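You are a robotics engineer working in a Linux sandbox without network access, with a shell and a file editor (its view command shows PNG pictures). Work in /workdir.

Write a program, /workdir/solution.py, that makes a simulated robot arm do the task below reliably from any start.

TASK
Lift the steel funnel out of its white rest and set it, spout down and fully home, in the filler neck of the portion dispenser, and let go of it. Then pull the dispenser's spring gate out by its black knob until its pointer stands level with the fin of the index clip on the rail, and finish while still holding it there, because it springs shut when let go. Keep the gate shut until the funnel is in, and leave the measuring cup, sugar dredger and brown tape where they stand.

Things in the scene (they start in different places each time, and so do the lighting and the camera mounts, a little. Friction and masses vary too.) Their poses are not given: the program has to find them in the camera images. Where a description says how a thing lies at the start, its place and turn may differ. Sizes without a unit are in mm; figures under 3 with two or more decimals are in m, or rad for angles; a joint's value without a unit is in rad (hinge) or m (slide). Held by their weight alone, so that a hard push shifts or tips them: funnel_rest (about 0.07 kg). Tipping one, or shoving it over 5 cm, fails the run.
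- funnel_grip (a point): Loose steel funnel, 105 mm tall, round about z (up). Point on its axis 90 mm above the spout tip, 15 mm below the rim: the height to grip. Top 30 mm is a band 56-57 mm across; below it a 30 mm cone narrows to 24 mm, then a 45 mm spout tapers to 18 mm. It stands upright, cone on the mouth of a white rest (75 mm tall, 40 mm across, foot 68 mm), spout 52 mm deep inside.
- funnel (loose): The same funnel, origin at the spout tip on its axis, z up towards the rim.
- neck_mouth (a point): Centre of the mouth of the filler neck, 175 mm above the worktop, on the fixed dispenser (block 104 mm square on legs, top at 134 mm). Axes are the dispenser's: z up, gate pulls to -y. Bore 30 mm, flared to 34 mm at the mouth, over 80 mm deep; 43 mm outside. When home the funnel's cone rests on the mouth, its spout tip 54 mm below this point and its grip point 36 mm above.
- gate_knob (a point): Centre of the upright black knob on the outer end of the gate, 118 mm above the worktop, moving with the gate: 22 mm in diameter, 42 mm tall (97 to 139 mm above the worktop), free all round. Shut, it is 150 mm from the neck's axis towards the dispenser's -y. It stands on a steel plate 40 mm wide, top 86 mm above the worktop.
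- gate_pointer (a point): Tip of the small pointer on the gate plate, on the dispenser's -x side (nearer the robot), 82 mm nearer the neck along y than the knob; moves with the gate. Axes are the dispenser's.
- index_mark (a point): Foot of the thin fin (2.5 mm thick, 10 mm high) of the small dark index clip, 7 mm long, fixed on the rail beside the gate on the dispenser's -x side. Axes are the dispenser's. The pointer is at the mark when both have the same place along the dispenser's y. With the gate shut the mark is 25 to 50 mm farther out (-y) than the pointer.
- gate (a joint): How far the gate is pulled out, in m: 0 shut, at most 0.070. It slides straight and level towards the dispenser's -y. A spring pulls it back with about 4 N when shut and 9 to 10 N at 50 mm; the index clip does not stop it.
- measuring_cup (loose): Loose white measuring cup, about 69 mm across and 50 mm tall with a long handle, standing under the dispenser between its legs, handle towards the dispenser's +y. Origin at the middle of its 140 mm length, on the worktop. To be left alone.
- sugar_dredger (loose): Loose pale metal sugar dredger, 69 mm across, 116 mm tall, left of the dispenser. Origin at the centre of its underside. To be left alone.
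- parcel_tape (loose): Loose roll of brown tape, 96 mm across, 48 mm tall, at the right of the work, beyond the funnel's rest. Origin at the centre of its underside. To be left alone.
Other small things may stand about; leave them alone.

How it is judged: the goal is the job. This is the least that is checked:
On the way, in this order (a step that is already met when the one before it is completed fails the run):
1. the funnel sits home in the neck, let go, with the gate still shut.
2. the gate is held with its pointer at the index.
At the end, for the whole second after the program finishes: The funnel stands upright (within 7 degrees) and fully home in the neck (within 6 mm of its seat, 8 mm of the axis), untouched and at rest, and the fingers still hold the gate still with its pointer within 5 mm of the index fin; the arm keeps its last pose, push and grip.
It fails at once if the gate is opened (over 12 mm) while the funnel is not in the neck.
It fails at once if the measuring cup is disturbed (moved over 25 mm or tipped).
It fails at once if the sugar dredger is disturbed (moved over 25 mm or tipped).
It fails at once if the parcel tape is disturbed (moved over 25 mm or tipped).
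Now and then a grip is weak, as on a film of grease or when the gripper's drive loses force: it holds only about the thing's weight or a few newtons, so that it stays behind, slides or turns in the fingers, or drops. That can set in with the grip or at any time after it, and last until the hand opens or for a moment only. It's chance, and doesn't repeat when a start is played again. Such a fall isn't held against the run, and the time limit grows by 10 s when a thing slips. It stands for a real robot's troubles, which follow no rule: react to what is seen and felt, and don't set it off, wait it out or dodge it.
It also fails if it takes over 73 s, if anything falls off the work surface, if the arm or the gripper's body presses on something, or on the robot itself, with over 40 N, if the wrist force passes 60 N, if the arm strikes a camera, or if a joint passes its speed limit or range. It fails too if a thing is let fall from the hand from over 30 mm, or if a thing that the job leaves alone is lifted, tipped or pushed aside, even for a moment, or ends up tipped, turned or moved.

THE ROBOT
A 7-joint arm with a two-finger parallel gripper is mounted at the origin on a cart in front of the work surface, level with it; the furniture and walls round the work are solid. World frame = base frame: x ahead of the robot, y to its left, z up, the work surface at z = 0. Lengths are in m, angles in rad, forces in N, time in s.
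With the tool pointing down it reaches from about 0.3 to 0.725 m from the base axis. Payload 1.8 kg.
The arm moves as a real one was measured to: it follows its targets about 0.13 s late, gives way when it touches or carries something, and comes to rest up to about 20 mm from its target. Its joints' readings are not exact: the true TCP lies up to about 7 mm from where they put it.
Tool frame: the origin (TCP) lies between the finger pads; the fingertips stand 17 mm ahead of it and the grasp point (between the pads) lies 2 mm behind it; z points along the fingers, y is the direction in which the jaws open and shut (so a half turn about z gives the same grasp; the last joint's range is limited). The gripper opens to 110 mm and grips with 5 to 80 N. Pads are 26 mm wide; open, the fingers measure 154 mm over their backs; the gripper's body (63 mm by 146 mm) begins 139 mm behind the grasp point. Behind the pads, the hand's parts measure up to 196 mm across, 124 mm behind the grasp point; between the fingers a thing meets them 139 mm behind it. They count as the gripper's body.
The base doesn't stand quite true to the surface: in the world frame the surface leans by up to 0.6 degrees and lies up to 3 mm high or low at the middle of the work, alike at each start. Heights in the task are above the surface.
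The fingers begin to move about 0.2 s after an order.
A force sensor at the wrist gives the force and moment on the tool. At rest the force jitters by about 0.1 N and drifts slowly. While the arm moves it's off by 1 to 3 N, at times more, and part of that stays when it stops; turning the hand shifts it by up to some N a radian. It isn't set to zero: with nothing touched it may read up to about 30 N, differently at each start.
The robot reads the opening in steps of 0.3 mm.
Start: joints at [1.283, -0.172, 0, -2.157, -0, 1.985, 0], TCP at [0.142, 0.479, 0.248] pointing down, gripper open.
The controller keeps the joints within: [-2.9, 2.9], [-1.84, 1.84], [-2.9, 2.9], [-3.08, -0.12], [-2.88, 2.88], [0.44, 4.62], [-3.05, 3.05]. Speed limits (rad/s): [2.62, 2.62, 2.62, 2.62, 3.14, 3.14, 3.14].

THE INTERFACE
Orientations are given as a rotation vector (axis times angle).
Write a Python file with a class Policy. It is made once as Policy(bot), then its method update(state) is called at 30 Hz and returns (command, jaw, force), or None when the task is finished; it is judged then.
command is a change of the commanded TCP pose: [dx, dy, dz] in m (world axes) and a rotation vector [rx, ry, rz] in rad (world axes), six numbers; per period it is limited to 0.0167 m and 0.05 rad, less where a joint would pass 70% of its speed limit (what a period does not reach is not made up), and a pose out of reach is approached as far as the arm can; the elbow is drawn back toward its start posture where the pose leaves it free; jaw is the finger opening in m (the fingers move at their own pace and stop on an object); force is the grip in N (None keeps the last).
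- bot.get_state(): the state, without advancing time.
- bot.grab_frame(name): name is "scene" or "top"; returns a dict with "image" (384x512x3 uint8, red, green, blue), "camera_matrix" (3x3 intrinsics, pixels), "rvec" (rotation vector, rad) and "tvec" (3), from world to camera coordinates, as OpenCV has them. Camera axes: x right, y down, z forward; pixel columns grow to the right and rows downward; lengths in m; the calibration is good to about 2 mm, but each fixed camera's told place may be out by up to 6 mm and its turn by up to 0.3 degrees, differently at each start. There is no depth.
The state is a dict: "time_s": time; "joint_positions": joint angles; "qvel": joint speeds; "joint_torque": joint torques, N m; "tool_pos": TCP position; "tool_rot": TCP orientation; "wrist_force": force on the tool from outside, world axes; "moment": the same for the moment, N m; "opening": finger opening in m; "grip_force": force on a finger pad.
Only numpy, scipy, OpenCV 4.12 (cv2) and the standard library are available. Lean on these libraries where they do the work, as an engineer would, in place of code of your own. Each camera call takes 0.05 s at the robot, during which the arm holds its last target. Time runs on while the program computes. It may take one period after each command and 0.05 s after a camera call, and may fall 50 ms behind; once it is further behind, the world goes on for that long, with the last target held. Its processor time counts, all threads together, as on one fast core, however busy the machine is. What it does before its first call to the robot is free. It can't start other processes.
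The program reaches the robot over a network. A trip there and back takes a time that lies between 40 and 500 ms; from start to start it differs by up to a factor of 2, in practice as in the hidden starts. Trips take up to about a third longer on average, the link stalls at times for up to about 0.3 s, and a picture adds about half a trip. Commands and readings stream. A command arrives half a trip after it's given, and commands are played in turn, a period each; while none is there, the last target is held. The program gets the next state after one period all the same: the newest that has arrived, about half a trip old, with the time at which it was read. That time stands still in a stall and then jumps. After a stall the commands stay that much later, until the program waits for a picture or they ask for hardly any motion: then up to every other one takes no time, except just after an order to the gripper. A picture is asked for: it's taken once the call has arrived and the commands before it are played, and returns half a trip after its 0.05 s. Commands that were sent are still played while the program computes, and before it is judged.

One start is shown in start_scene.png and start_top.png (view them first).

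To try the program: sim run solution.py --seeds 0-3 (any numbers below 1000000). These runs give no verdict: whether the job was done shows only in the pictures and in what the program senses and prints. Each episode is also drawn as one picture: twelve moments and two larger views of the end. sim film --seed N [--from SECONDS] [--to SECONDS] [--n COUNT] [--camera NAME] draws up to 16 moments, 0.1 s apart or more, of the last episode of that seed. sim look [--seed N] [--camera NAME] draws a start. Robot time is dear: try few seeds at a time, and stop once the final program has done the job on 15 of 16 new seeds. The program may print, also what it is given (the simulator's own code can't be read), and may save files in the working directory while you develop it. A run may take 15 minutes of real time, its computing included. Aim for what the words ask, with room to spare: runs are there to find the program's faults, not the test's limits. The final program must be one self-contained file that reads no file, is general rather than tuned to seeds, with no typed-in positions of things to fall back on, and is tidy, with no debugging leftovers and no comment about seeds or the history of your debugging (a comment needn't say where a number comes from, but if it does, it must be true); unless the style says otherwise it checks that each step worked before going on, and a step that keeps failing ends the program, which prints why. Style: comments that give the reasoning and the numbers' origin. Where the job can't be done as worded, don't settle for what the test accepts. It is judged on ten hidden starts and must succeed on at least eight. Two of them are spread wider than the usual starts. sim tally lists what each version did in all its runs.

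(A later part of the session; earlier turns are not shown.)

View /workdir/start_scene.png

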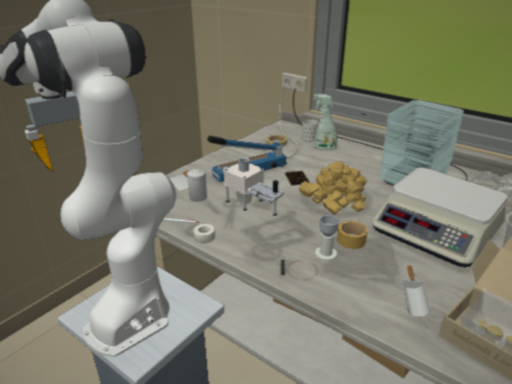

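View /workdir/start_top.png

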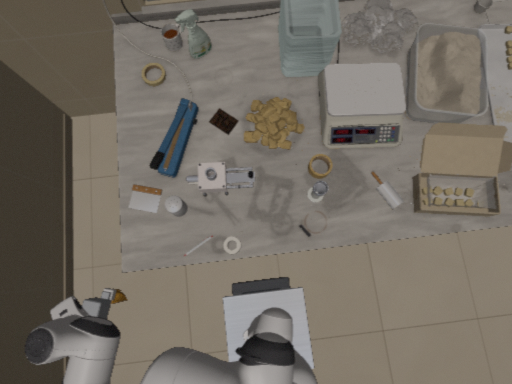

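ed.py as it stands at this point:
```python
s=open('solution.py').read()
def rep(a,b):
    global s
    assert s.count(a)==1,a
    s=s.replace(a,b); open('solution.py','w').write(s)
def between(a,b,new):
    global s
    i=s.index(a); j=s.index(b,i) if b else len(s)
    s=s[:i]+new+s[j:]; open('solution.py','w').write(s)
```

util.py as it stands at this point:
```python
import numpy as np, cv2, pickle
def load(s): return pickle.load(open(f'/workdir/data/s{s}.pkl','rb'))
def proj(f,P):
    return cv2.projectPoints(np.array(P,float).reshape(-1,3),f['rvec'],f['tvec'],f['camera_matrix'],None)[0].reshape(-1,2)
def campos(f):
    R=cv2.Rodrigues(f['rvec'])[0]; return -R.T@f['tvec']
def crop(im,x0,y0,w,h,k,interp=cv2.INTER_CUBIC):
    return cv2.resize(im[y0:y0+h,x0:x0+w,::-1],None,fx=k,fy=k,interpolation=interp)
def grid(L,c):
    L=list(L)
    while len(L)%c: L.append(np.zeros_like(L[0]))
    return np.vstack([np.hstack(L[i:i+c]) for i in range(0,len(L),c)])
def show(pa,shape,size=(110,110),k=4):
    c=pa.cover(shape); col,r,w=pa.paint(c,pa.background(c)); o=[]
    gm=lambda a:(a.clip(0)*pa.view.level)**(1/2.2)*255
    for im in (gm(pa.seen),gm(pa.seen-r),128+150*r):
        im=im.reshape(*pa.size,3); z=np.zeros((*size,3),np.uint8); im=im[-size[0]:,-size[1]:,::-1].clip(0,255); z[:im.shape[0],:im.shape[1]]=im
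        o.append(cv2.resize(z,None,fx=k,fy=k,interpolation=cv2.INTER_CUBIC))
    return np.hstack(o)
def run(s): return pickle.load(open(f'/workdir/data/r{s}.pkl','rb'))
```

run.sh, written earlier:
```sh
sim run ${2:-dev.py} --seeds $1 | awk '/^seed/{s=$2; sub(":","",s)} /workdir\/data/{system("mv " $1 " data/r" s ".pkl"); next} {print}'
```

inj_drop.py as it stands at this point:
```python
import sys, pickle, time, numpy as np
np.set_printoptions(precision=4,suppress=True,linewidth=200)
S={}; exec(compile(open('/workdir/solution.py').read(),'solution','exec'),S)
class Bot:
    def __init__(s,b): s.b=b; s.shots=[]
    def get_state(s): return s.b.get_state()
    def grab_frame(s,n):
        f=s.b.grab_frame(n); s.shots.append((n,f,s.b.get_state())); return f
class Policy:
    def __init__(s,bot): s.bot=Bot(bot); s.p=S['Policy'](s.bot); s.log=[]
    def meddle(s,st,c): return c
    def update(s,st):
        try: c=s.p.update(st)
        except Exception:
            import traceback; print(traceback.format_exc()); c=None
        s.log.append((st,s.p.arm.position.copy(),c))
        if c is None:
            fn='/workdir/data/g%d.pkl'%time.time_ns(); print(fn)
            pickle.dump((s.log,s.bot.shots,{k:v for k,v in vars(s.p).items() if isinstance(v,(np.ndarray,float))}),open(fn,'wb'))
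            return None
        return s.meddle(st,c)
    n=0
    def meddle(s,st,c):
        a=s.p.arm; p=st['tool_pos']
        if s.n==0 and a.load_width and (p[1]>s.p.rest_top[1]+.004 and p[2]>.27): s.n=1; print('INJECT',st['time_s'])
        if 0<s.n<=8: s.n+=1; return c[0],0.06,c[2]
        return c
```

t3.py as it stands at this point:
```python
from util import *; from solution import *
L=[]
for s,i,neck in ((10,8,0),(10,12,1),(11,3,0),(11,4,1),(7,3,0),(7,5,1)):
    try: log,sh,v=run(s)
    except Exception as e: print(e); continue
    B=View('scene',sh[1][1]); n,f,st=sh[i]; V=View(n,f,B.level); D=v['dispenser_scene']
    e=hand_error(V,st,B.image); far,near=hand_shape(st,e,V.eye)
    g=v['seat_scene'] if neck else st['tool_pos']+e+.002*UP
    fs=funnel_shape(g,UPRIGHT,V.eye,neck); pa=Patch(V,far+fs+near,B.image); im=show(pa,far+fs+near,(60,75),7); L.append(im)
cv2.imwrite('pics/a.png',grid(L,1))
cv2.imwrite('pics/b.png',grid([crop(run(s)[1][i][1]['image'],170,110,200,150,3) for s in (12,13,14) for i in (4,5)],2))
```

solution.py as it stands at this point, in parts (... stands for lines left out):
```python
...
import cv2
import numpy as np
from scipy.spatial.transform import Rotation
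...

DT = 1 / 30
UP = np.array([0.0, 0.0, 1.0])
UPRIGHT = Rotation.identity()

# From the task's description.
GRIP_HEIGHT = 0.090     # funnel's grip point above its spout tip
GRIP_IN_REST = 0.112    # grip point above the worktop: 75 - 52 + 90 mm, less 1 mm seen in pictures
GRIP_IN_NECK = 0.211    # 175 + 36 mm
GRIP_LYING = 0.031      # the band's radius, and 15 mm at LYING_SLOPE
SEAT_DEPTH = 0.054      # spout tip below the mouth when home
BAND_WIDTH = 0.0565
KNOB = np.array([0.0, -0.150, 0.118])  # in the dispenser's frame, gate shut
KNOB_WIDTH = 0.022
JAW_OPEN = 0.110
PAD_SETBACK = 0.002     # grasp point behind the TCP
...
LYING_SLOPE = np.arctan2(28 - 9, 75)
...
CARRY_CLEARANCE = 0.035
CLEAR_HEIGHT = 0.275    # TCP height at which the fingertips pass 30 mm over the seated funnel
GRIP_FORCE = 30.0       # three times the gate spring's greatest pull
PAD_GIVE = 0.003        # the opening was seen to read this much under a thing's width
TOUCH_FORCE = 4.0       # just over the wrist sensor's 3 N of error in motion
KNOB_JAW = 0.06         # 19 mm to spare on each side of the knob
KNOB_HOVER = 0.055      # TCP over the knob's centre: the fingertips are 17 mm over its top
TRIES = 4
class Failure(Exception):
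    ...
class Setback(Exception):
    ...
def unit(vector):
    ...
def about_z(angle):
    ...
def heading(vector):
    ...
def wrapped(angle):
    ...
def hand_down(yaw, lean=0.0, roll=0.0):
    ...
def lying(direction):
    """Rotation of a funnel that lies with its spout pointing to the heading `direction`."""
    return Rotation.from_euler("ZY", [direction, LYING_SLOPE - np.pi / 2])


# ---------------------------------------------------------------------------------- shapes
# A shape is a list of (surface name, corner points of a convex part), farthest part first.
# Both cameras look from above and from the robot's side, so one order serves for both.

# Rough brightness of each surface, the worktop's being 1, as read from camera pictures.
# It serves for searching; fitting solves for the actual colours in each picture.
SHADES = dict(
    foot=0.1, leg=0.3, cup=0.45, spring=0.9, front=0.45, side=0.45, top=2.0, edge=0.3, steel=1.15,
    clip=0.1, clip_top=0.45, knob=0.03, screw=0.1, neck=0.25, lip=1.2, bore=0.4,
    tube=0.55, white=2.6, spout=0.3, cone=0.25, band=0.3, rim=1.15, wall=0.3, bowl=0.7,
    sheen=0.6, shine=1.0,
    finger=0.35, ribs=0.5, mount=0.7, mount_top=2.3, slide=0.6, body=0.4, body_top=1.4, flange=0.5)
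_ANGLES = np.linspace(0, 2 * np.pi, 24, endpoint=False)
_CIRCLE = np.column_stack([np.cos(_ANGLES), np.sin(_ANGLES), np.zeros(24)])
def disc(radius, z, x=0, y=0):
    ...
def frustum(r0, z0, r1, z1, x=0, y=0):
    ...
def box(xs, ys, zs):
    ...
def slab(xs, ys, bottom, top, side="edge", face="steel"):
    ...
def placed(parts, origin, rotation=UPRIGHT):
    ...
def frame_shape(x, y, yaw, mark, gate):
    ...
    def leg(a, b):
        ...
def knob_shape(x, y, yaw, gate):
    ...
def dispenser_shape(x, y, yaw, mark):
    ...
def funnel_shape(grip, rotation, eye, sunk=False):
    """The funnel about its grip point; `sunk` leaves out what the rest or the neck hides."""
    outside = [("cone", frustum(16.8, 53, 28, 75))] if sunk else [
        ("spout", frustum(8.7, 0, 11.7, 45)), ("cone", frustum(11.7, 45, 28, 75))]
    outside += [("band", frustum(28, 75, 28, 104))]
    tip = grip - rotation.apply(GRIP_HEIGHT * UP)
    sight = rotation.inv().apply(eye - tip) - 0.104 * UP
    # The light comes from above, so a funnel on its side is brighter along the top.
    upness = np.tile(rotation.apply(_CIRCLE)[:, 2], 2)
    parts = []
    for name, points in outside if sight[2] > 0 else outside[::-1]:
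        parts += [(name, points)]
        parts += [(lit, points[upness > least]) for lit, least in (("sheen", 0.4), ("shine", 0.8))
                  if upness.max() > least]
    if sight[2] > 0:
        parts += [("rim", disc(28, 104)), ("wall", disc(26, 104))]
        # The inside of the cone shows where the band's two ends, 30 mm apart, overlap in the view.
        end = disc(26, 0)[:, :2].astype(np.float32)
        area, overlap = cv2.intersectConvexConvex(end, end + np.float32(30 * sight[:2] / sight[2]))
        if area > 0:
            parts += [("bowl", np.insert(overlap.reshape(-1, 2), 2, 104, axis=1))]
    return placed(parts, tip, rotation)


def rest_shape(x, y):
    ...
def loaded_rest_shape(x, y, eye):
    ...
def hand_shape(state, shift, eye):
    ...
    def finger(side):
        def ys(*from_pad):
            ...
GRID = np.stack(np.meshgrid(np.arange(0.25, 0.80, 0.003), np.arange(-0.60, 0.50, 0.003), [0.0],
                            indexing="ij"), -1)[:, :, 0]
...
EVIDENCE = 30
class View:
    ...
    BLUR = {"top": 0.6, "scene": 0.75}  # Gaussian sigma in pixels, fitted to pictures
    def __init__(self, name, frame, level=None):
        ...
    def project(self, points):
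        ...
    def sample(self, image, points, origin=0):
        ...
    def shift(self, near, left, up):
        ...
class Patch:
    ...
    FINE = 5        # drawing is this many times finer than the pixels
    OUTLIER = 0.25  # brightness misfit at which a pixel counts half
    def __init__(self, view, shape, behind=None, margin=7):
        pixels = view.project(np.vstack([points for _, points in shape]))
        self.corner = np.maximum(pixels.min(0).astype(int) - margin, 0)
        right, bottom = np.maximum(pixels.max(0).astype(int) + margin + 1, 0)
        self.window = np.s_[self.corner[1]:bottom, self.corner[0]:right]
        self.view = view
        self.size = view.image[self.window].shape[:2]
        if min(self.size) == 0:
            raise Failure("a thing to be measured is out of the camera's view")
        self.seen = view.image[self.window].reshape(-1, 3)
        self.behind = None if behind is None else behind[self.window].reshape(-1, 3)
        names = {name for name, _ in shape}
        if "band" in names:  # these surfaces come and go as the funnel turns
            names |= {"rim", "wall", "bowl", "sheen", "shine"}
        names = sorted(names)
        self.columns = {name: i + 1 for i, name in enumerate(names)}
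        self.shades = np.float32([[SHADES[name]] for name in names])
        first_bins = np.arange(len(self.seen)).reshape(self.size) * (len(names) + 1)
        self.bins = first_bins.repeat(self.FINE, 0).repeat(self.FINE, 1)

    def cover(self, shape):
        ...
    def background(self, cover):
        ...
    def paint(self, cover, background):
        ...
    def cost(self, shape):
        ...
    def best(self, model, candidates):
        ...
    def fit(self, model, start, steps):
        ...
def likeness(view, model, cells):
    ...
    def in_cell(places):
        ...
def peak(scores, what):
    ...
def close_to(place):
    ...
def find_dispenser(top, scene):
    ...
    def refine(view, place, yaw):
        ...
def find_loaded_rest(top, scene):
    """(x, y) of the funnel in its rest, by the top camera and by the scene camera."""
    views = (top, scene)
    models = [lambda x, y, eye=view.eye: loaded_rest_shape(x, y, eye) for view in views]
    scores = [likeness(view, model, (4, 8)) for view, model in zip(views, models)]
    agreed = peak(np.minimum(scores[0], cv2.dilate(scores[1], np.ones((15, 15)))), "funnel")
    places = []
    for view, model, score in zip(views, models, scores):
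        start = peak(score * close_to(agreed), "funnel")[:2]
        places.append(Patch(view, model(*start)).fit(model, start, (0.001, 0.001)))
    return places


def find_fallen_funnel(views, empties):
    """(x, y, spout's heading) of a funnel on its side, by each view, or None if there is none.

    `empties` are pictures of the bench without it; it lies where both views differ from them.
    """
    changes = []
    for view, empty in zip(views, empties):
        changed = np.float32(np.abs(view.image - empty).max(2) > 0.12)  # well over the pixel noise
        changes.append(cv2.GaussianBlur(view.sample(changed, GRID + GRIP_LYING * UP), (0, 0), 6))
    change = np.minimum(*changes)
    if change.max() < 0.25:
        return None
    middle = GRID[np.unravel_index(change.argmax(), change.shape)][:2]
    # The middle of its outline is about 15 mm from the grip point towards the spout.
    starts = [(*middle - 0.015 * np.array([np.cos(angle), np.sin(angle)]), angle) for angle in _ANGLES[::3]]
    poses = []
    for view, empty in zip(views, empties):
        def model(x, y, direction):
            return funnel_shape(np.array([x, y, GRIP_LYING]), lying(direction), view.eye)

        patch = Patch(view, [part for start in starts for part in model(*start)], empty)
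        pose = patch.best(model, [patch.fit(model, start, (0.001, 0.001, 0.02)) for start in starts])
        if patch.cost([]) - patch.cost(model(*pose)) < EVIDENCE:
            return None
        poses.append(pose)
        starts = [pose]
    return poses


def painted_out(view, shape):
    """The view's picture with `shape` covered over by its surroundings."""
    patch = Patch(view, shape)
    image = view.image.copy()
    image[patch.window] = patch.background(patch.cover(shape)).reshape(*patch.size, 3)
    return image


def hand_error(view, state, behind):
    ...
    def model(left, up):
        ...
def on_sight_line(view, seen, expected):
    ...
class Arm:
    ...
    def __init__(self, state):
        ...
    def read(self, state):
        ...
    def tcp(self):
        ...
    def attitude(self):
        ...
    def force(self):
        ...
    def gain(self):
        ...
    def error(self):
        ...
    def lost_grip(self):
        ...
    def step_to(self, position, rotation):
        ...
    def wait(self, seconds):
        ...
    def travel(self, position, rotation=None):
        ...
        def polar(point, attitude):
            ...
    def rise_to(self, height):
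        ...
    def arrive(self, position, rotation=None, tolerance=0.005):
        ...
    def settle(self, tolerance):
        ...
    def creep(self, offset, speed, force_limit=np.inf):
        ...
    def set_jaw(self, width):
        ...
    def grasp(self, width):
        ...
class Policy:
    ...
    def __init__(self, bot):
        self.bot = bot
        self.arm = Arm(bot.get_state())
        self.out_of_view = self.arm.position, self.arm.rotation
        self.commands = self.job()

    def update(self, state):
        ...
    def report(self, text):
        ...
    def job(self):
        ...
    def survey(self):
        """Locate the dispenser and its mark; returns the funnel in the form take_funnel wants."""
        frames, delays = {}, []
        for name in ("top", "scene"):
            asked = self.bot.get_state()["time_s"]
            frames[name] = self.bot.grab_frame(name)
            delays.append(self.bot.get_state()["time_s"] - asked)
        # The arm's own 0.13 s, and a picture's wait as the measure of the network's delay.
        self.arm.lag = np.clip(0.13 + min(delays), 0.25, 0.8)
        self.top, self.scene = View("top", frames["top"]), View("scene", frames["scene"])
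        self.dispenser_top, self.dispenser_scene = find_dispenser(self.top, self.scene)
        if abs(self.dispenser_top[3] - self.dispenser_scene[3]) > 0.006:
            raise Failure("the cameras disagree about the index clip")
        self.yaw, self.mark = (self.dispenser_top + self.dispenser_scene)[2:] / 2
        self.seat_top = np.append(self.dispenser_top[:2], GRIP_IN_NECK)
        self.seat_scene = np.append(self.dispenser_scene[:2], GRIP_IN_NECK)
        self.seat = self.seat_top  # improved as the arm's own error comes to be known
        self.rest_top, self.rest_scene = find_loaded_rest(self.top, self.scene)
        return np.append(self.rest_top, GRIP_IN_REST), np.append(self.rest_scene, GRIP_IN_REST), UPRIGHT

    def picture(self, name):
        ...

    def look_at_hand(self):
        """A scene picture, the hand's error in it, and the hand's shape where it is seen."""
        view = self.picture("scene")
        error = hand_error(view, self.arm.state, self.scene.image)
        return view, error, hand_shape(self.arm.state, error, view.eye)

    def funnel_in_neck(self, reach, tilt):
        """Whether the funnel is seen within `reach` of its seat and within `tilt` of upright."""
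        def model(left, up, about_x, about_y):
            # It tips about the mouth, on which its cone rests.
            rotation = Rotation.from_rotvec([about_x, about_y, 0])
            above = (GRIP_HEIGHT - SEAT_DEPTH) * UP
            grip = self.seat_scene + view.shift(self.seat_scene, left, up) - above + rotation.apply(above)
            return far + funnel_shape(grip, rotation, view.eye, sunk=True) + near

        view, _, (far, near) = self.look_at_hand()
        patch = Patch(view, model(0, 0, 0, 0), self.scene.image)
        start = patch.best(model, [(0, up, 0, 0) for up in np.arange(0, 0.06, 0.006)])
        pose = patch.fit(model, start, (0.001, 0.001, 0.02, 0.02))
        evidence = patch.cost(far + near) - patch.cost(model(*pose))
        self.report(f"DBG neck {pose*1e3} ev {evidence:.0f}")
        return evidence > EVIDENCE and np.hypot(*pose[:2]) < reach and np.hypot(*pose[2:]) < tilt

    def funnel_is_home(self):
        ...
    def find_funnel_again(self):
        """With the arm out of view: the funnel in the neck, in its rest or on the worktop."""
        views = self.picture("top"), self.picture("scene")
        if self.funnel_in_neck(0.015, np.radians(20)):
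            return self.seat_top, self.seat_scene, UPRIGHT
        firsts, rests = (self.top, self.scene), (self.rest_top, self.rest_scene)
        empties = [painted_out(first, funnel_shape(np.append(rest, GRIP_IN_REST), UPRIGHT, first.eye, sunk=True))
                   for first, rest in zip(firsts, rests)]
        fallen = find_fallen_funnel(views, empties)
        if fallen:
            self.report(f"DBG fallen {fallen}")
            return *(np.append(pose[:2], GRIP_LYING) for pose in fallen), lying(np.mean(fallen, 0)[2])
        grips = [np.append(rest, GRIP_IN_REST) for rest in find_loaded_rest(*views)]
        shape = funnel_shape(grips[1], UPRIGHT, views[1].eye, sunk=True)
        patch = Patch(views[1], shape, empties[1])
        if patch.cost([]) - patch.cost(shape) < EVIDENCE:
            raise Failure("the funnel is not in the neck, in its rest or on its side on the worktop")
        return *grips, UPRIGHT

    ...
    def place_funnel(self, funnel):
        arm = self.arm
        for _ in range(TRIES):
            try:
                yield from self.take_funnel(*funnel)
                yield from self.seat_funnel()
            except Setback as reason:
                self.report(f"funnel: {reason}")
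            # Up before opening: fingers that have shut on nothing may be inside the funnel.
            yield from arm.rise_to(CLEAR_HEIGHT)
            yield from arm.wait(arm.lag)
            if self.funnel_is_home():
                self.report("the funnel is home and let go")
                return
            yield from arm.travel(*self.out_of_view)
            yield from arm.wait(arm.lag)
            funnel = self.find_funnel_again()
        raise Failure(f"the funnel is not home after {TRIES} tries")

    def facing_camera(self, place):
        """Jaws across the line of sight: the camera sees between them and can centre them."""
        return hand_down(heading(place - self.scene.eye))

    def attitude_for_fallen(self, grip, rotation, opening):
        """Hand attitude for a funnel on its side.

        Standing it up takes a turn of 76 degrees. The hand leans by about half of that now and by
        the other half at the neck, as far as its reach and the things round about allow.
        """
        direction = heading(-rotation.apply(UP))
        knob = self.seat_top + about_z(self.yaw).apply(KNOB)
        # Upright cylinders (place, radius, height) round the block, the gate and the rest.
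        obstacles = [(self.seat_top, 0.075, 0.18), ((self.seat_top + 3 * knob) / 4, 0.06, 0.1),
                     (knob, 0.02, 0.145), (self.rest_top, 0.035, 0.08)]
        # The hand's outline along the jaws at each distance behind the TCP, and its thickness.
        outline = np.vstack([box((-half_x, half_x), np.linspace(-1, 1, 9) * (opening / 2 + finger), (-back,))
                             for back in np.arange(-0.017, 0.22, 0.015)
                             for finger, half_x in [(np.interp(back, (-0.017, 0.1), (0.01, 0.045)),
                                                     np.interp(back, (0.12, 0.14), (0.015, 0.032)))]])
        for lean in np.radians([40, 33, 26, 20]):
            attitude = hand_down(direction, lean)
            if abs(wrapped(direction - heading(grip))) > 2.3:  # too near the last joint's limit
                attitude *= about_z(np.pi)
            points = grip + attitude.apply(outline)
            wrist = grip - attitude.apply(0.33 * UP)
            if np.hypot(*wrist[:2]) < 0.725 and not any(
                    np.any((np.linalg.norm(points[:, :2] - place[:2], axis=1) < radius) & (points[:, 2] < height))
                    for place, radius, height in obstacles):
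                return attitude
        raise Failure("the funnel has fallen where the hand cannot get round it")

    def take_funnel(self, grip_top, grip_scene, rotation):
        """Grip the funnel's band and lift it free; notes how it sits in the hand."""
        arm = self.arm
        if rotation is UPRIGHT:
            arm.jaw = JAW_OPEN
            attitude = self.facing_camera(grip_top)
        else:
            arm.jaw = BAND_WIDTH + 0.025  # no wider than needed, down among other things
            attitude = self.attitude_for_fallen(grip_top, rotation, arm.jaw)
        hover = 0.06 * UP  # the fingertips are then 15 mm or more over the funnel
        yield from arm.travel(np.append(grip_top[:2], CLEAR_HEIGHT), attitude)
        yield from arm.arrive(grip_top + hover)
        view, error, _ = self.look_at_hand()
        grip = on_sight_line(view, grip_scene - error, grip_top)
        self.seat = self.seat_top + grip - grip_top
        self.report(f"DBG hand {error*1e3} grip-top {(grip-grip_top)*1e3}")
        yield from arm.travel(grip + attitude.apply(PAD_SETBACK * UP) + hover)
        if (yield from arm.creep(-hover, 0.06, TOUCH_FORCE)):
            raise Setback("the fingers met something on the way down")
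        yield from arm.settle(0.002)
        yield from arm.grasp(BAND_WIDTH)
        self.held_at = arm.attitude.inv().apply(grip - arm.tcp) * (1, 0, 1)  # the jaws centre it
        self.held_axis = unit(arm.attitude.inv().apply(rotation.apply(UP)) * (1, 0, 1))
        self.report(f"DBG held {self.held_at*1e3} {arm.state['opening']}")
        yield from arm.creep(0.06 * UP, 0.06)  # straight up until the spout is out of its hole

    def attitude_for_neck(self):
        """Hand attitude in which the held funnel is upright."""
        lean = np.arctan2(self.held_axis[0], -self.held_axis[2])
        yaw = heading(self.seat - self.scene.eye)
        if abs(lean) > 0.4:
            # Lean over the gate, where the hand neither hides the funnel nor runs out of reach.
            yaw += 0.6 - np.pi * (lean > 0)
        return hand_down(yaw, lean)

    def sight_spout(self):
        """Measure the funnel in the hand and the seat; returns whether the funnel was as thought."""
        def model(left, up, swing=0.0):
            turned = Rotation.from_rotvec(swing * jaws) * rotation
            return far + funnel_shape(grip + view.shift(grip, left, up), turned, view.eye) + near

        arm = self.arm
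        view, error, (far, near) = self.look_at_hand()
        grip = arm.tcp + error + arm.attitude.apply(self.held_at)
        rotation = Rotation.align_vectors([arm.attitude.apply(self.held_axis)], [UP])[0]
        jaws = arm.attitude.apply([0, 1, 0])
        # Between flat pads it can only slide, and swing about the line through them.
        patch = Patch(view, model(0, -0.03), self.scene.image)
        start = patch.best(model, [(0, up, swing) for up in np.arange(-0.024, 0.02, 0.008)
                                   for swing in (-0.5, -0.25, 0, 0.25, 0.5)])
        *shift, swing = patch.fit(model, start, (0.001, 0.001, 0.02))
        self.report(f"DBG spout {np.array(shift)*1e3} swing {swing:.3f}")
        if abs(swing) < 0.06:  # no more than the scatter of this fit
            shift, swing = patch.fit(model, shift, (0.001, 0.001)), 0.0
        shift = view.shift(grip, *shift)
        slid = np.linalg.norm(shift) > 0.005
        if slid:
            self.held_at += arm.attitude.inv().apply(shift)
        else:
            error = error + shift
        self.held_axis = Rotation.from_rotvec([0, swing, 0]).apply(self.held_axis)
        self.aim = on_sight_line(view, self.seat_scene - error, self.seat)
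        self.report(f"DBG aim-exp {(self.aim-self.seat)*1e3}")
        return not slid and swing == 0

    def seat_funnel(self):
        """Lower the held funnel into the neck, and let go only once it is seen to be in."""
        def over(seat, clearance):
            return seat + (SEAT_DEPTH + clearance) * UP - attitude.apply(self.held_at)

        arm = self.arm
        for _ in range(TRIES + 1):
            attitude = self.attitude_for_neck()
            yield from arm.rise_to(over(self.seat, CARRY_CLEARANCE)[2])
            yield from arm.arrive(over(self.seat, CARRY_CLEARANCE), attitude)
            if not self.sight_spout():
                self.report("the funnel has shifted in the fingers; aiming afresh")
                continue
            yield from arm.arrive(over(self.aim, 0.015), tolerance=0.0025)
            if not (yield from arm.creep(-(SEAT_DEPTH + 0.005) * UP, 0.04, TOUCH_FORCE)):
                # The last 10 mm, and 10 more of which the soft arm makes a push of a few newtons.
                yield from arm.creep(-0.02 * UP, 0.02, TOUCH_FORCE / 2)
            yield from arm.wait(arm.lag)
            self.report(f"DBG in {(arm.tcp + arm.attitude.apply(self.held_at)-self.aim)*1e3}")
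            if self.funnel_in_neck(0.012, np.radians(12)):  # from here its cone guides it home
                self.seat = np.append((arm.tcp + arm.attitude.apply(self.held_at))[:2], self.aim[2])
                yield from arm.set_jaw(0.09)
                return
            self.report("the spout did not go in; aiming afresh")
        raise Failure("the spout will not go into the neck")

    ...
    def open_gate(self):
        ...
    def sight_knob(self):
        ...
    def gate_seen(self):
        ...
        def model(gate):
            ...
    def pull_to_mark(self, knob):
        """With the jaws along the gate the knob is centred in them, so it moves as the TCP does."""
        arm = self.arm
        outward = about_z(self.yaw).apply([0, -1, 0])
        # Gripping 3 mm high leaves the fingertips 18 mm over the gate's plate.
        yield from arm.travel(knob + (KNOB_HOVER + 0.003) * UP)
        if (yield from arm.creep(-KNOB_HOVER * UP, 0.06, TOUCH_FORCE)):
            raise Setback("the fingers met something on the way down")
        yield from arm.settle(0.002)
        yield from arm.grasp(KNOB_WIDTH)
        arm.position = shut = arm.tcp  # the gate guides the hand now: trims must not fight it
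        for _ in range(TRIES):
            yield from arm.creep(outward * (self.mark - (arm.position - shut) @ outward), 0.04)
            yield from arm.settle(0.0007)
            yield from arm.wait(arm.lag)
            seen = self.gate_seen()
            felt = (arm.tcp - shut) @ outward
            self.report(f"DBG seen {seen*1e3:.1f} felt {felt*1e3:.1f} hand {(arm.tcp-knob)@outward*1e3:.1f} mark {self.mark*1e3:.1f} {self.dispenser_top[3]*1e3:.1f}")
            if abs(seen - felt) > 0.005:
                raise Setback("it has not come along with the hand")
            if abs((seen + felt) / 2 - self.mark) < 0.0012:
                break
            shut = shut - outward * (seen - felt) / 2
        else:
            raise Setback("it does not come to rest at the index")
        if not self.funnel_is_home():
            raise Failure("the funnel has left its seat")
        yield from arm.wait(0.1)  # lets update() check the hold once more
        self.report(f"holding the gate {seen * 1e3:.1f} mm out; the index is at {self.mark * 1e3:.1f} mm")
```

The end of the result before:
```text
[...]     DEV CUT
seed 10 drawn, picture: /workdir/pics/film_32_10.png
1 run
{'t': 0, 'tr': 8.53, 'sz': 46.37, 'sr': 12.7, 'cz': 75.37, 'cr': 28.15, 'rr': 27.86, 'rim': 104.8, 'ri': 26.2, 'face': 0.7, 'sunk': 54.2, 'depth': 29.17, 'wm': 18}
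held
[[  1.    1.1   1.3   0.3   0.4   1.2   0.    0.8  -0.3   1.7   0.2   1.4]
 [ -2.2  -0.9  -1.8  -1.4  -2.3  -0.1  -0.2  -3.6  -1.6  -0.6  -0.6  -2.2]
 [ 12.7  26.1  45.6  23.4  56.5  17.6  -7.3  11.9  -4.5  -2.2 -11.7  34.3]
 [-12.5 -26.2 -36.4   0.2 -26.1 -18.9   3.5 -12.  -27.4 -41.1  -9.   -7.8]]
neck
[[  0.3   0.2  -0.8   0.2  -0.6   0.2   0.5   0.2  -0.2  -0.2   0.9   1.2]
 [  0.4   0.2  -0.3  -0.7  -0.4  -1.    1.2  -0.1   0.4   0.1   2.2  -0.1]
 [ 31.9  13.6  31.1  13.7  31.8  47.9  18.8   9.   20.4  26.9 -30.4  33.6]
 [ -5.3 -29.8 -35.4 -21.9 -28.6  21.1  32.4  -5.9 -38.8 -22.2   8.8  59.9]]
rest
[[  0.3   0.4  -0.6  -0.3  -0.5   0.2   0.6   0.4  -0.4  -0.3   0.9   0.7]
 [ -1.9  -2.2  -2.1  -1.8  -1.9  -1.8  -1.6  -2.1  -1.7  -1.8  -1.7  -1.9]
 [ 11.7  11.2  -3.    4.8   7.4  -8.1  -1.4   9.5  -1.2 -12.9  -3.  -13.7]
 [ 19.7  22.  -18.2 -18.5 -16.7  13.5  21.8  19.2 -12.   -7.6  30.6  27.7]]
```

```bash
cd /workdir; python3 - <<'E'
from ed import *
rep("GRIP_IN_REST = 0.112    # grip point above the worktop: 75 - 52 + 90 mm, less 1 mm","GRIP_IN_REST = 0.111    # grip point above the worktop: 75 - 52 + 90 mm, less 2 mm")
rep("    sheen=0.6, shine=1.0,\n","    spout_middle=0.35, cone_middle=0.3, band_middle=0.35, wall_middle=0.35, sheen=0.6, shine=1.0,\n")
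between("    outside = [(","        # The inside of the cone shows",'''    outside = [("cone", frustum(16.8, 54, 28, 75.3))] if sunk else [
        ("spout", frustum(8.6, 0, 12.6, 46)), ("cone", frustum(12.6, 46, 28, 75.3))]
    outside += [("band", frustum(28, 75.3, 28, 105))]
    tip = grip - rotation.apply(GRIP_HEIGHT * UP)
    sight = rotation.inv().apply(eye - tip) - 0.105 * UP
    # The steel is brighter where it faces the camera and, on its side, where it faces up.
    facing = _CIRCLE[:, :2] @ unit(sight[:2])
    upness = rotation.apply(_CIRCLE)[:, 2]
    parts = []
    for name, points in outside if sight[2] > 0 else outside[::-1]:
        strips = (name + "_middle", facing > 0.7), ("sheen", upness > 0.4), ("shine", upness > 0.8)
        parts += [(name, points)] + [(lit, points[np.tile(arc, 2)]) for lit, arc in strips if arc.any()]
    if sight[2] > 0:
        wall = disc(26.2, 105)
        parts += [("rim", disc(28, 105)), ("wall", wall), ("wall_middle", wall[np.abs(facing) > 0.7])]
''')
rep("2, 104, axis=1","2, 105, axis=1")
rep('{"rim", "wall", "bowl"','{"rim", "wall", "wall_middle", "bowl"')
between("    poses = []\n    for view, empty in zip(views, empties):\n        def model","def painted_out",'''    fits = []
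    for view, empty in zip(views, empties):
        def model(x, y, direction):
            return funnel_shape(np.array([x, y, GRIP_LYING]), lying(direction), view.eye)

        patch = Patch(view, [part for start in starts for part in model(*start)], empty)
        starts = [patch.fit(model, start, (0.001, 0.001, 0.02)) for start in starts]
        fits.append([(*pose, patch.cost([]) - patch.cost(model(*pose))) for pose in starts])
    fits = np.array(fits)
    agree = np.abs(fits[0, :, 2] - fits[1, :, 2]) < 0.3
    evidence = fits[..., 3].clip(0).prod(0) ** 0.5 * agree
    return fits[:, evidence.argmax(), :3] if evidence.max() > EVIDENCE else None


''')
rep("        if fallen:\n","        if fallen is not None:\n")
between("    def funnel_in_neck(","    # ------",'''    def funnel_offset(self, place, behind):
        """How far the funnel is seen from standing at `place` in a mouth; infinite if not seen."""
        def model(left, up, lean):
            # It tips about the mouth. A lean towards the camera hardly shows and is not fitted.
            rotation = Rotation.from_rotvec(lean * np.cross(view.shift(place, 1, 0), UP))
            above = (GRIP_HEIGHT - SEAT_DEPTH) * UP
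            grip = place + view.shift(place, left, up) - above + rotation.apply(above)
            return far + funnel_shape(grip, rotation, view.eye, sunk=True) + near

        view, _, (far, near) = self.look_at_hand()
        patch = Patch(view, model(0, 0, 0), behind)
        start = patch.best(model, [(0, up, 0) for up in np.arange(0, 0.06, 0.006)])
        pose = patch.fit(model, start, (0.001, 0.001, 0.02))
        evidence = patch.cost(far + near) - patch.cost(model(*pose))
        self.report(f"DBG neck {pose*1e3} ev {evidence:.0f}")
        return np.hypot(*pose[:2]) if evidence > EVIDENCE else np.inf

    def funnel_in_neck(self, within=0.005):
        """At the default it is home, and the spout's play in the bore allows a lean of 6 degrees."""
        return self.funnel_offset(self.seat_scene, self.scene.image) < within

    def find_funnel_again(self):
        """Look for the funnel in its rest, askew in the neck, or on its side on the worktop."""
        arm = self.arm
        empties = [painted_out(view, funnel_shape(grip, UPRIGHT, view.eye, sunk=True))
                   for view, grip in ((self.top, self.rest_top), (self.scene, self.rest_scene))]
        if self.funnel_offset(self.rest_scene, empties[1]) < 0.003:
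            return self.rest_top, self.rest_scene, UPRIGHT
        if self.funnel_in_neck(0.015):
            return self.seat_top, self.seat_scene, UPRIGHT
        yield from arm.travel(*self.out_of_view)
        yield from arm.wait(arm.lag)
        views = self.picture("top"), self.picture("scene")
        fallen = find_fallen_funnel(views, empties)
        self.report(f"DBG fallen {fallen}")
        if fallen is not None and np.linalg.norm(fallen[0, :2] - self.rest_top[:2]) > 0.05:
            return *(np.append(pose[:2], GRIP_LYING) for pose in fallen), lying(fallen[:, 2].mean())
        # That leaves the rest, which may have been nudged.
        by_top, by_scene = (np.append(rest, GRIP_IN_REST) for rest in find_loaded_rest(*views))
        if self.funnel_offset(by_scene, empties[1]) > 0.006:
            raise Failure("the funnel is not in the neck, in its rest or on its side on the worktop")
        return by_top, by_scene, UPRIGHT

''')
rep('''        self.rest_top, self.rest_scene = find_loaded_rest(self.top, self.scene)
        return np.append(self.rest_top, GRIP_IN_REST), np.append(self.rest_scene, GRIP_IN_REST), UPRIGHT''','''        self.rest_top, self.rest_scene = find_loaded_rest(self.top, self.scene)
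        return self.rest_top, self.rest_scene, UPRIGHT''')
rep("(np.append(rest, GRIP_IN_REST) for rest in find_loaded_rest(*views))","find_loaded_rest(*views)")
rep('''"""(x, y) of the funnel in its rest,''','''"""Grip point of the funnel in its rest,''')
rep("places.append(Patch(view, model(*start)).fit(model, start, (0.001, 0.001)))","places.append(np.append(Patch(view, model(*start)).fit(model, start, (0.001, 0.001)), GRIP_IN_REST))")
rep('''            yield from arm.travel(*self.out_of_view)
            yield from arm.wait(arm.lag)
            funnel = self.find_funnel_again()''','''            funnel = yield from self.find_funnel_again()''')
rep("self.out_of_view = self.arm.position, self.arm.rotation","self.out_of_view = np.append(self.arm.position[:2], CLEAR_HEIGHT), self.arm.rotation")
rep("    def sight_spout(self):","    def sight_spout(self, least_swing):")
rep("if abs(swing) < 0.06:  # no more than the scatter of this fit","if abs(swing) < least_swing:")
between("        arm = self.arm\n        for _ in range(TRIES + 1):","        raise Failure(\"the spout will",'''        arm = self.arm
        missed = False
        for _ in range(2 * TRIES):
            attitude = self.attitude_for_neck()
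            yield from arm.rise_to(over(self.seat, CARRY_CLEARANCE)[2])
            yield from arm.arrive(over(self.seat, CARRY_CLEARANCE), attitude)
            # A firmly held funnel was seen to fit up to 0.06 rad askew, so a small swing is
            # only believed just after a miss.
            steady = self.sight_spout(0.04 if missed else 0.1)
            missed = False
            if not steady:
                self.report("the funnel has shifted in the fingers; aiming afresh")
                continue
            yield from arm.arrive(over(self.aim, 0.015), tolerance=0.0025)
            stopped_early = yield from arm.creep(-(SEAT_DEPTH + 0.005) * UP, 0.04, TOUCH_FORCE)
            if not stopped_early:
                # The last 10 mm, and 10 more of which the soft arm makes a push of a few newtons.
                yield from arm.creep(-0.02 * UP, 0.02, TOUCH_FORCE / 2)
            yield from arm.wait(arm.lag)
            grip = arm.tcp + arm.attitude.apply(self.held_at)
            self.report(f"DBG in {(grip-self.aim)*1e3}")
            if self.funnel_in_neck(0.012):  # from here its cone guides it home
                self.seat = np.append(grip[:2], self.aim[2])
                yield from arm.set_jaw(0.09)
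                return
            self.report("the spout did not go in; aiming afresh")
            missed = True
            # A spout that stands on the lip gives the mouth's height, and that settles its range.
            rise = grip[2] - SEAT_DEPTH - self.aim[2]
            if stopped_early and abs(rise) < 0.012:
                ray = self.aim - self.scene.eye
                self.seat = self.aim + ray * rise / ray[2]
''')
E
cat > t4.py <<'E'
from util import *; from solution import *; import time,sys
for s in map(int,sys.argv[1:]):
    log,sh,v=run(s); F=[View(n,f) for n,f,_ in sh[:2]]; i=[k for k,x in enumerate(sh) if x[0]=='top'][1]; V=[View(n,f,b.level) for (n,f,_),b in zip(sh[i:i+2],F)]
    E=[painted_out(f,funnel_shape(np.r_[v[k][:2],.111],UPRIGHT,f.eye,True)) for f,k in zip(F,('rest_top','rest_scene'))]
    t=time.time(); r=find_fallen_funnel(V,E); print(r,time.time()-t,v['dispenser_top'])
    P=Policy.__new__(Policy); vars(P).update(v)
    try: print(P.attitude_for_fallen(np.r_[r[0,:2],.031],lying(r[0,2]),.0815).as_euler('ZYX'))
    except Failure as e: print(e)
E
OMP_NUM_THREADS=1 python3 t4.py 12 13 14
```

```text
[[ 0.65743315 -0.17010993  3.60813692]
 [ 0.64579167 -0.18627634  3.63233094]] 1.1054561138153076 [ 0.58522226  0.06169245 -0.18257094  0.04456788]
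the funnel has fallen where the hand cannot get round it
[[0.57729024 0.07994692 4.74120474]
 [0.5706118  0.07793228 4.73505561]] 1.1019647121429443 [ 0.4838362   0.27620753 -0.11780504  0.02499002]
the funnel has fallen where the hand cannot get round it
[[0.7649082  0.02187543 4.34558951]
 [0.76932265 0.02228541 4.34018607]] 1.0776724815368652 [0.5347591  0.1711476  0.30325834 0.03658997]
the funnel has fallen where the hand cannot get round it
```

```bash
cd /workdir; python3 - <<'E'
from ed import *
between("    def attitude_for_fallen(","    def take_funnel",'''    def obstructed(self, points):
        """Whether any point is in the dispenser or the rest (with 6 mm to spare), or in clutter."""
        local = about_z(-self.yaw).apply(points - self.seat_top * (1, 1, 0)) * 1e3
        blocks = [((-58, -58, 0), (58, 107, 140)), ((-28, -28, 0), (28, 28, 181)),  # body, neck
                  ((-46, -171, 0), (46, 0, 92)), ((-17, -167, 0), (17, -133, 145))]  # rails, knob
        if any(((local > low) & (local < high)).all(1).any() for low, high in blocks):
            return True
        if np.any((np.linalg.norm((points - self.rest_top)[:, :2], axis=1) < 0.026) & (points[:, 2] < 0.081)):
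            return True
        # What is not coloured like the worktop is taken to stand as high as the roll of tape.
        worktop = np.median(self.top.sample(self.top.image, GRID), (0, 1))
        colours = self.top.sample(self.top.image, points[None, points[:, 2] < 0.05])[0] / worktop
        return np.any((colours.max(1) > 1.4 * colours.min(1)) | (colours.min(1) > 1.6))

    def attitude_for_fallen(self, grip, rotation, opening):
        """Hand attitude for a funnel on its side.

        Standing it up takes a turn of 76 degrees. The hand leans by about half of that now and by
        the other half at the neck, as far as its reach and the things round about allow.
        """
        direction = heading(-rotation.apply(UP))
        # Cross-sections of the fingers and the body, every 10 mm back from the fingertips.
        sections = []
        for back in np.arange(-0.017, 0.22, 0.01):
            half_x = np.interp(back, (0.12, 0.14), (0.015, 0.032))
            half_y = opening / 2 + np.interp(back, (-0.017, 0.1), (0.015, 0.045))
            sections.append(box((-half_x, half_x), np.linspace(-half_y, half_y, 9), (-back,)))
        for lean in np.radians([40, 33, 26, 20]):
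            attitude = hand_down(direction, lean)
            if abs(wrapped(direction - heading(grip))) > 2.3:  # too near the last joint's limit
                attitude *= about_z(np.pi)
            wrist = grip - attitude.apply(0.33 * UP)
            if np.hypot(*wrist[:2]) < 0.725 and not self.obstructed(grip + attitude.apply(np.vstack(sections))):
                return attitude
        raise Failure("the funnel has fallen where the hand cannot get round it")

''')
rep('''        views = self.picture("top"), self.picture("scene")
''','''        # A fallen funnel rolls to and fro: wait until the worktop looks the same twice running.
        scene = self.picture("scene")
        for _ in range(15):
            yield from arm.wait(0.4)
            before, scene = scene, self.picture("scene")
            if np.sum(changed(scene, before.image)) < 10:
                break
        views = self.picture("top"), scene
''')
between("    changes = []\n","    if change.max()",'''    change = np.minimum(*(cv2.GaussianBlur(changed(view, empty), (0, 0), 6) for view, empty in zip(views, empties)))
''')
rep("def find_fallen_funnel(",'''def changed(view, image):
    """For each place of GRID, whether the view differs from `image` by well over its noise."""
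    difference = np.abs(cv2.blur(np.sqrt(view.image) - np.sqrt(image), (3, 3))).max(2)
    return view.sample(np.float32(difference > 0.05), GRID + GRIP_LYING * UP)


def find_fallen_funnel(''')
E
OMP_NUM_THREADS=1 python3 t4.py 12 13 14
cat > mk.sh <<'X'
cp dev.py $1.py; cat >> $1.py <<E
    n=0; limit=81
    def meddle(s,st,c):
        a=s.p.arm; p=st['tool_pos']
        if s.n==0 and a.load_width and ($2): s.n=1; print('INJECT',st['time_s'])
        if 0<s.n<=$3: s.n+=1; return c[0],$4,c[2]
        return c
E
X
bash mk.sh inj_drop "p[1]>s.p.rest_top[1]+.004 and p[2]>.27" 8 0.06; bash run.sh 13,15,16 inj_drop.py
```

```text
[[ 0.61457337 -0.19958161  5.44632031]
 [ 0.63048967 -0.20978611  5.4740261 ]] 1.2679297924041748 [ 0.58522226  0.06169245 -0.18257094  0.04456788]
seed 13: ran (16.4 s, 1.08 s of it while the program computed)
  peaks (forces smoothed over 0.04 s; joint_speed as a share of its limit): {'wrist_N': 4.28, 'joint_speed': 0.24}
  printed:
      8.0 s  DBG hand [ 0.4545 -1.0202 -1.9951] grip-top [-4.5571 -0.2587 -0.985 ]
     11.1 s  DBG held [-0.4382 -0.     -2.6283] 0.05346
    INJECT 13.725
     14.6 s  funnel: the fingers lost their hold
    Traceback (most recent call last):
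      File "/workdir/inj_drop.py", line 14, in update
        try: c=s.p.update(st)
               ~~~~~~~~~~^^^^
      File "solution", line 619, in update
      File "solution", line 632, in job
      File "solution", line 731, in place_funnel
    AttributeError: 'Policy' object has no attribute 'funnel_is_home'. Did you mean: 'funnel_in_neck'?
    
seed 15: ran (15.19 s, 1.08 s of it while the program computed)
  peaks (forces smoothed over 0.04 s; joint_speed as a share of its limit): {'wrist_N': 4.05, 'joint_speed': 0.24}
  printed:
      6.9 s  DBG hand [ 0.0726 -0.1557 -4.8245] grip-top [-0.5838 -4.1009 -0.4898]
      9.9 s  DBG held [-0.2849 -0.     -1.2936] 0.054108
    INJECT 12.4917
     13.3 s  funnel: the fingers lost their hold
    Traceback (most recent call last):
      File "/workdir/inj_drop.py", line 14, in update
        try: c=s.p.update(st)
               ~~~~~~~~~~^^^^
      File "solution", line 619, in update
      File "solution", line 632, in job
      File "solution", line 731, in place_funnel
    AttributeError: 'Policy' object has no attribute 'funnel_is_home'. Did you mean: 'funnel_in_neck'?
    
seed 16: ran (14.11 s, 0.97 s of it while the program computed)
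  peaks (forces smoothed over 0.04 s; joint_speed as a share of its limit): {'wrist_N': 4.07, 'joint_speed': 0.27}
  printed:
      6.4 s  DBG hand [-0.7368  1.3213 -3.8744] grip-top [4.6513 7.0271 1.7885]
      9.2 s  DBG held [-1.1921 -0.     -0.9391] 0.053136
    INJECT 11.4583
     12.3 s  funnel: the fingers lost their hold
    Traceback (most recent call last):
      File "/workdir/inj_drop.py", line 14, in update
        try: c=s.p.update(st)
               ~~~~~~~~~~^^^^
      File "solution", line 619, in update
      File "solution", line 632, in job
      File "solution", line 731, in place_funnel
    AttributeError: 'Policy' object has no attribute 'funnel_is_home'. Did you mean: 'funnel_in_neck'?
    
seed 13 drawn, picture: /workdir/pics/film_35_13.png
seed 15 drawn, picture: /workdir/pics/film_35_15.png
seed 16 drawn, picture: /workdir/pics/film_35_16.png
3 run
Traceback (most recent call last):
  File "/workdir/t4.py", line 7, in <module>
    try: print(P.attitude_for_fallen(np.r_[r[0,:2],.031],lying(r[0,2]),.0815).as_euler('ZYX'))
               ~~~~~~~~~~~~~~~~~~~~~^^^^^^^^^^^^^^^^^^^^^^^^^^^^^^^^^^^^^^^^^
  File "/workdir/solution.py", line 773, in attitude_for_fallen
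    if np.hypot(*wrist[:2]) < 0.725 and not self.obstructed(grip + attitude.apply(np.vstack(sections))):
                                            ~~~~~~~~~~~~~~~^^^^^^^^^^^^^^^^^^^^^^^^^^^^^^^^^^^^^^^^^^^^
  File "/workdir/solution.py", line 748, in obstructed
    if np.any((np.linalg.norm((points - self.rest_top)[:, :2], axis=1) < 0.026) & (points[:, 2] < 0.081)):
                               ~~~~~~~^~~~~~~~~~~~~~~
ValueError: operands could not be broadcast together with shapes (432,3) (2,)
```

```bash
cd /workdir; sed -i 's/self.funnel_is_home()/self.funnel_in_neck()/' solution.py; python3 -m pyflakes solution.py 2>/dev/null; bash run.sh 13,15,16 inj_drop.py
```

```text
seed 13: ran (30.18 s, 3.77 s of it while the program computed)
  peaks (forces smoothed over 0.04 s; joint_speed as a share of its limit): {'wrist_N': 4.7, 'joint_speed': 0.24}
  printed:
      6.4 s  DBG hand [ 0.2806 -0.634  -0.14  ] grip-top [-6.222  -1.4746 -1.4478]
      9.9 s  DBG held [ 0.7249  0.     -2.824 ] 0.05346
    INJECT 12.3917
     13.2 s  funnel: the fingers lost their hold
     13.8 s  DBG neck [ 3.414  36.3112 94.9816] ev -0
     14.2 s  DBG neck [-0.8656  6.8864 -4.5902] ev 51
     15.3 s  DBG neck [ 0.7811 46.9801 -8.0934] ev -0
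     27.5 s  DBG fallen [[0.5518 0.1047 5.0282]
     [0.545  0.1015 5.02  ]]
     27.5 s  giving up: the funnel has fallen where the hand cannot get round it
seed 15: ran (28.59 s, 3.27 s of it while the program computed)
  peaks (forces smoothed over 0.04 s; joint_speed as a share of its limit): {'wrist_N': 4.29, 'joint_speed': 0.25}
  printed:
      6.9 s  DBG hand [ 0.1775 -0.381  -5.0502] grip-top [-0.4734 -3.7732 -0.4385]
      9.7 s  DBG held [-0.2475 -0.     -0.9787] 0.054108
    INJECT 12.3667
     13.2 s  funnel: the fingers lost their hold
     13.9 s  DBG neck [   1.5253   40.3808 -165.8419] ev -10
     14.2 s  DBG neck [  5.4912  -3.4026 391.772 ] ev 102
     15.2 s  DBG neck [  -1.7809   40.956  -167.6608] ev -12
     26.2 s  DBG fallen [[ 0.6438 -0.0606  3.7551]
     [ 0.6373 -0.0696  3.7677]]
     26.2 s  giving up: the funnel has fallen where the hand cannot get round it
seed 16: ran (28.62 s, 3.23 s of it while the program computed)
  peaks (forces smoothed over 0.04 s; joint_speed as a share of its limit): {'wrist_N': 4.08, 'joint_speed': 0.27}
  printed:
      6.5 s  DBG hand [-1.0406  1.8683 -3.3741] grip-top [4.4771 6.21   1.6553]
      9.1 s  DBG held [-1.1131 -0.     -0.7607] 0.053136
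    INJECT 11.425
     12.2 s  funnel: the fingers lost their hold
     12.9 s  DBG neck [ 9.3539 13.6951 73.6591] ev -56
     13.3 s  DBG neck [ -0.1813   3.0659 -92.0279] ev 51
     14.0 s  DBG neck [ 8.8846 13.5939 74.8053] ev -58
     26.0 s  DBG fallen [[ 0.5673 -0.0548  4.4445]
     [ 0.5693 -0.049   4.4202]]
     26.0 s  giving up: the funnel has fallen where the hand cannot get round it
seed 13 drawn, picture: /workdir/pics/film_38_13.png
seed 15 drawn, picture: /workdir/pics/film_38_15.png
seed 16 drawn, picture: /workdir/pics/film_38_16.png
3 run
```

```bash
cd /workdir; cat > t4.py <<'E'
from util import *; from solution import *; import time,sys
np.set_printoptions(precision=3,suppress=True)
L=[]
for s in map(int,sys.argv[1:]):
    log,sh,v=run(s); F=[View(n,f) for n,f,_ in sh[:2]]; i=[k for k,x in enumerate(sh) if x[0]=='top'][1]; V=[View(n,f,b.level) for (n,f,_),b in zip((sh[i],sh[i-1]),F)]
    E=[painted_out(f,funnel_shape(np.r_[v[k][:2],.111],UPRIGHT,f.eye,True)) for f,k in zip(F,('rest_top','rest_scene'))]
    r=find_fallen_funnel(V,E); p=r[1]; print(s,v['dispenser_top'])
    for k in range(i-1,6,-1):
        W=View('scene',sh[k][1],F[1].level); m=lambda x,y,d: funnel_shape(np.array([x,y,GRIP_LYING]),lying(d),W.eye)
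        p=Patch(W,m(*p),E[1],15).fit(m,p,(.001,.001,.02)); print(sh[k][2]['time_s'],p,changed(W,View('scene',sh[k-1][1],F[1].level).image).sum())
    L+=[crop(sh[k][1]['image'],170,110,200,150,3) for k in (i,i-1)]
cv2.imwrite('pics/b.png',grid(L,2))
E
python3 t4.py 13 15 16
```

View /workdir/pics/b.png

```text
13 [ 0.484  0.276 -0.118  0.025]
27.35 [0.545 0.101 5.019] 17.932617
26.6667 [0.545 0.102 5.019] 25.270508
26.075 [0.545 0.101 5.021] 35.5459
25.5083 [0.545 0.102 5.023] 104.293945
24.9083 [0.545 0.101 5.023] 49.176758
24.325 [0.545 0.101 5.022] 139.96582
23.5917 [0.545 0.102 5.023] 149.78027
22.8833 [0.545 0.102 5.022] 186.20312
22.3 [0.545 0.102 5.021] 240.0498
21.5083 [0.545 0.102 5.022] 328.14648
20.9333 [0.545 0.102 5.02 ] 403.2168
20.3333 [0.545 0.102 5.021] 586.9717
19.75 [0.545 0.102 5.022] 866.73926
19.15 [0.545 0.102 5.022] 1325.5195
18.5583 [0.545 0.102 5.022] 1316.7324
15 [ 0.484  0.103 -0.272  0.046]
25.9583 [ 0.637 -0.07   3.768] 97.69629
25.4167 [ 0.637 -0.07   3.767] 83.93945
24.85 [ 0.637 -0.07   3.767] 137.56055
24.2583 [ 0.637 -0.07   3.767] 160.12988
23.7167 [ 0.637 -0.07   3.768] 190.33789
23.1333 [ 0.637 -0.07   3.767] 315.1621
22.5583 [ 0.637 -0.07   3.767] 287.47754
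21.9833 [ 0.637 -0.07   3.767] 371.33008
21.4 [ 0.637 -0.07   3.767] 627.1289
20.825 [ 0.637 -0.07   3.768] 888.3662
20.2583 [ 0.637 -0.07   3.767] 1125.2705
19.6833 [ 0.637 -0.07   3.767] 1464.8838
19.125 [ 0.637 -0.07   3.766] 1554.2051
18.55 [ 0.637 -0.07   3.766] 1747.0898
17.9833 [ 0.637 -0.07   3.765] 1788.207
16 [ 0.657  0.135 -0.058  0.049]
25.8 [ 0.569 -0.049  4.42 ] 1.4033203
25.1917 [ 0.569 -0.049  4.422] 65.10254
24.525 [ 0.569 -0.049  4.421] 83.47168
23.8917 [ 0.569 -0.049  4.421] 47.21289
23.3 [ 0.569 -0.049  4.421] 116.98047
22.6917 [ 0.569 -0.049  4.421] 152.69043
22.075 [ 0.569 -0.049  4.421] 162.94824
21.45 [ 0.569 -0.049  4.42 ] 227.62988
20.8333 [ 0.569 -0.049  4.42 ] 260.46387
20.2083 [ 0.569 -0.049  4.419] 354.3623
19.5917 [ 0.569 -0.049  4.418] 520.96875
18.9667 [ 0.569 -0.049  4.418] 575.9863
18.3417 [ 0.569 -0.049  4.423] 882.5078
17.7167 [ 0.569 -0.049  4.422] 1231.7646
```

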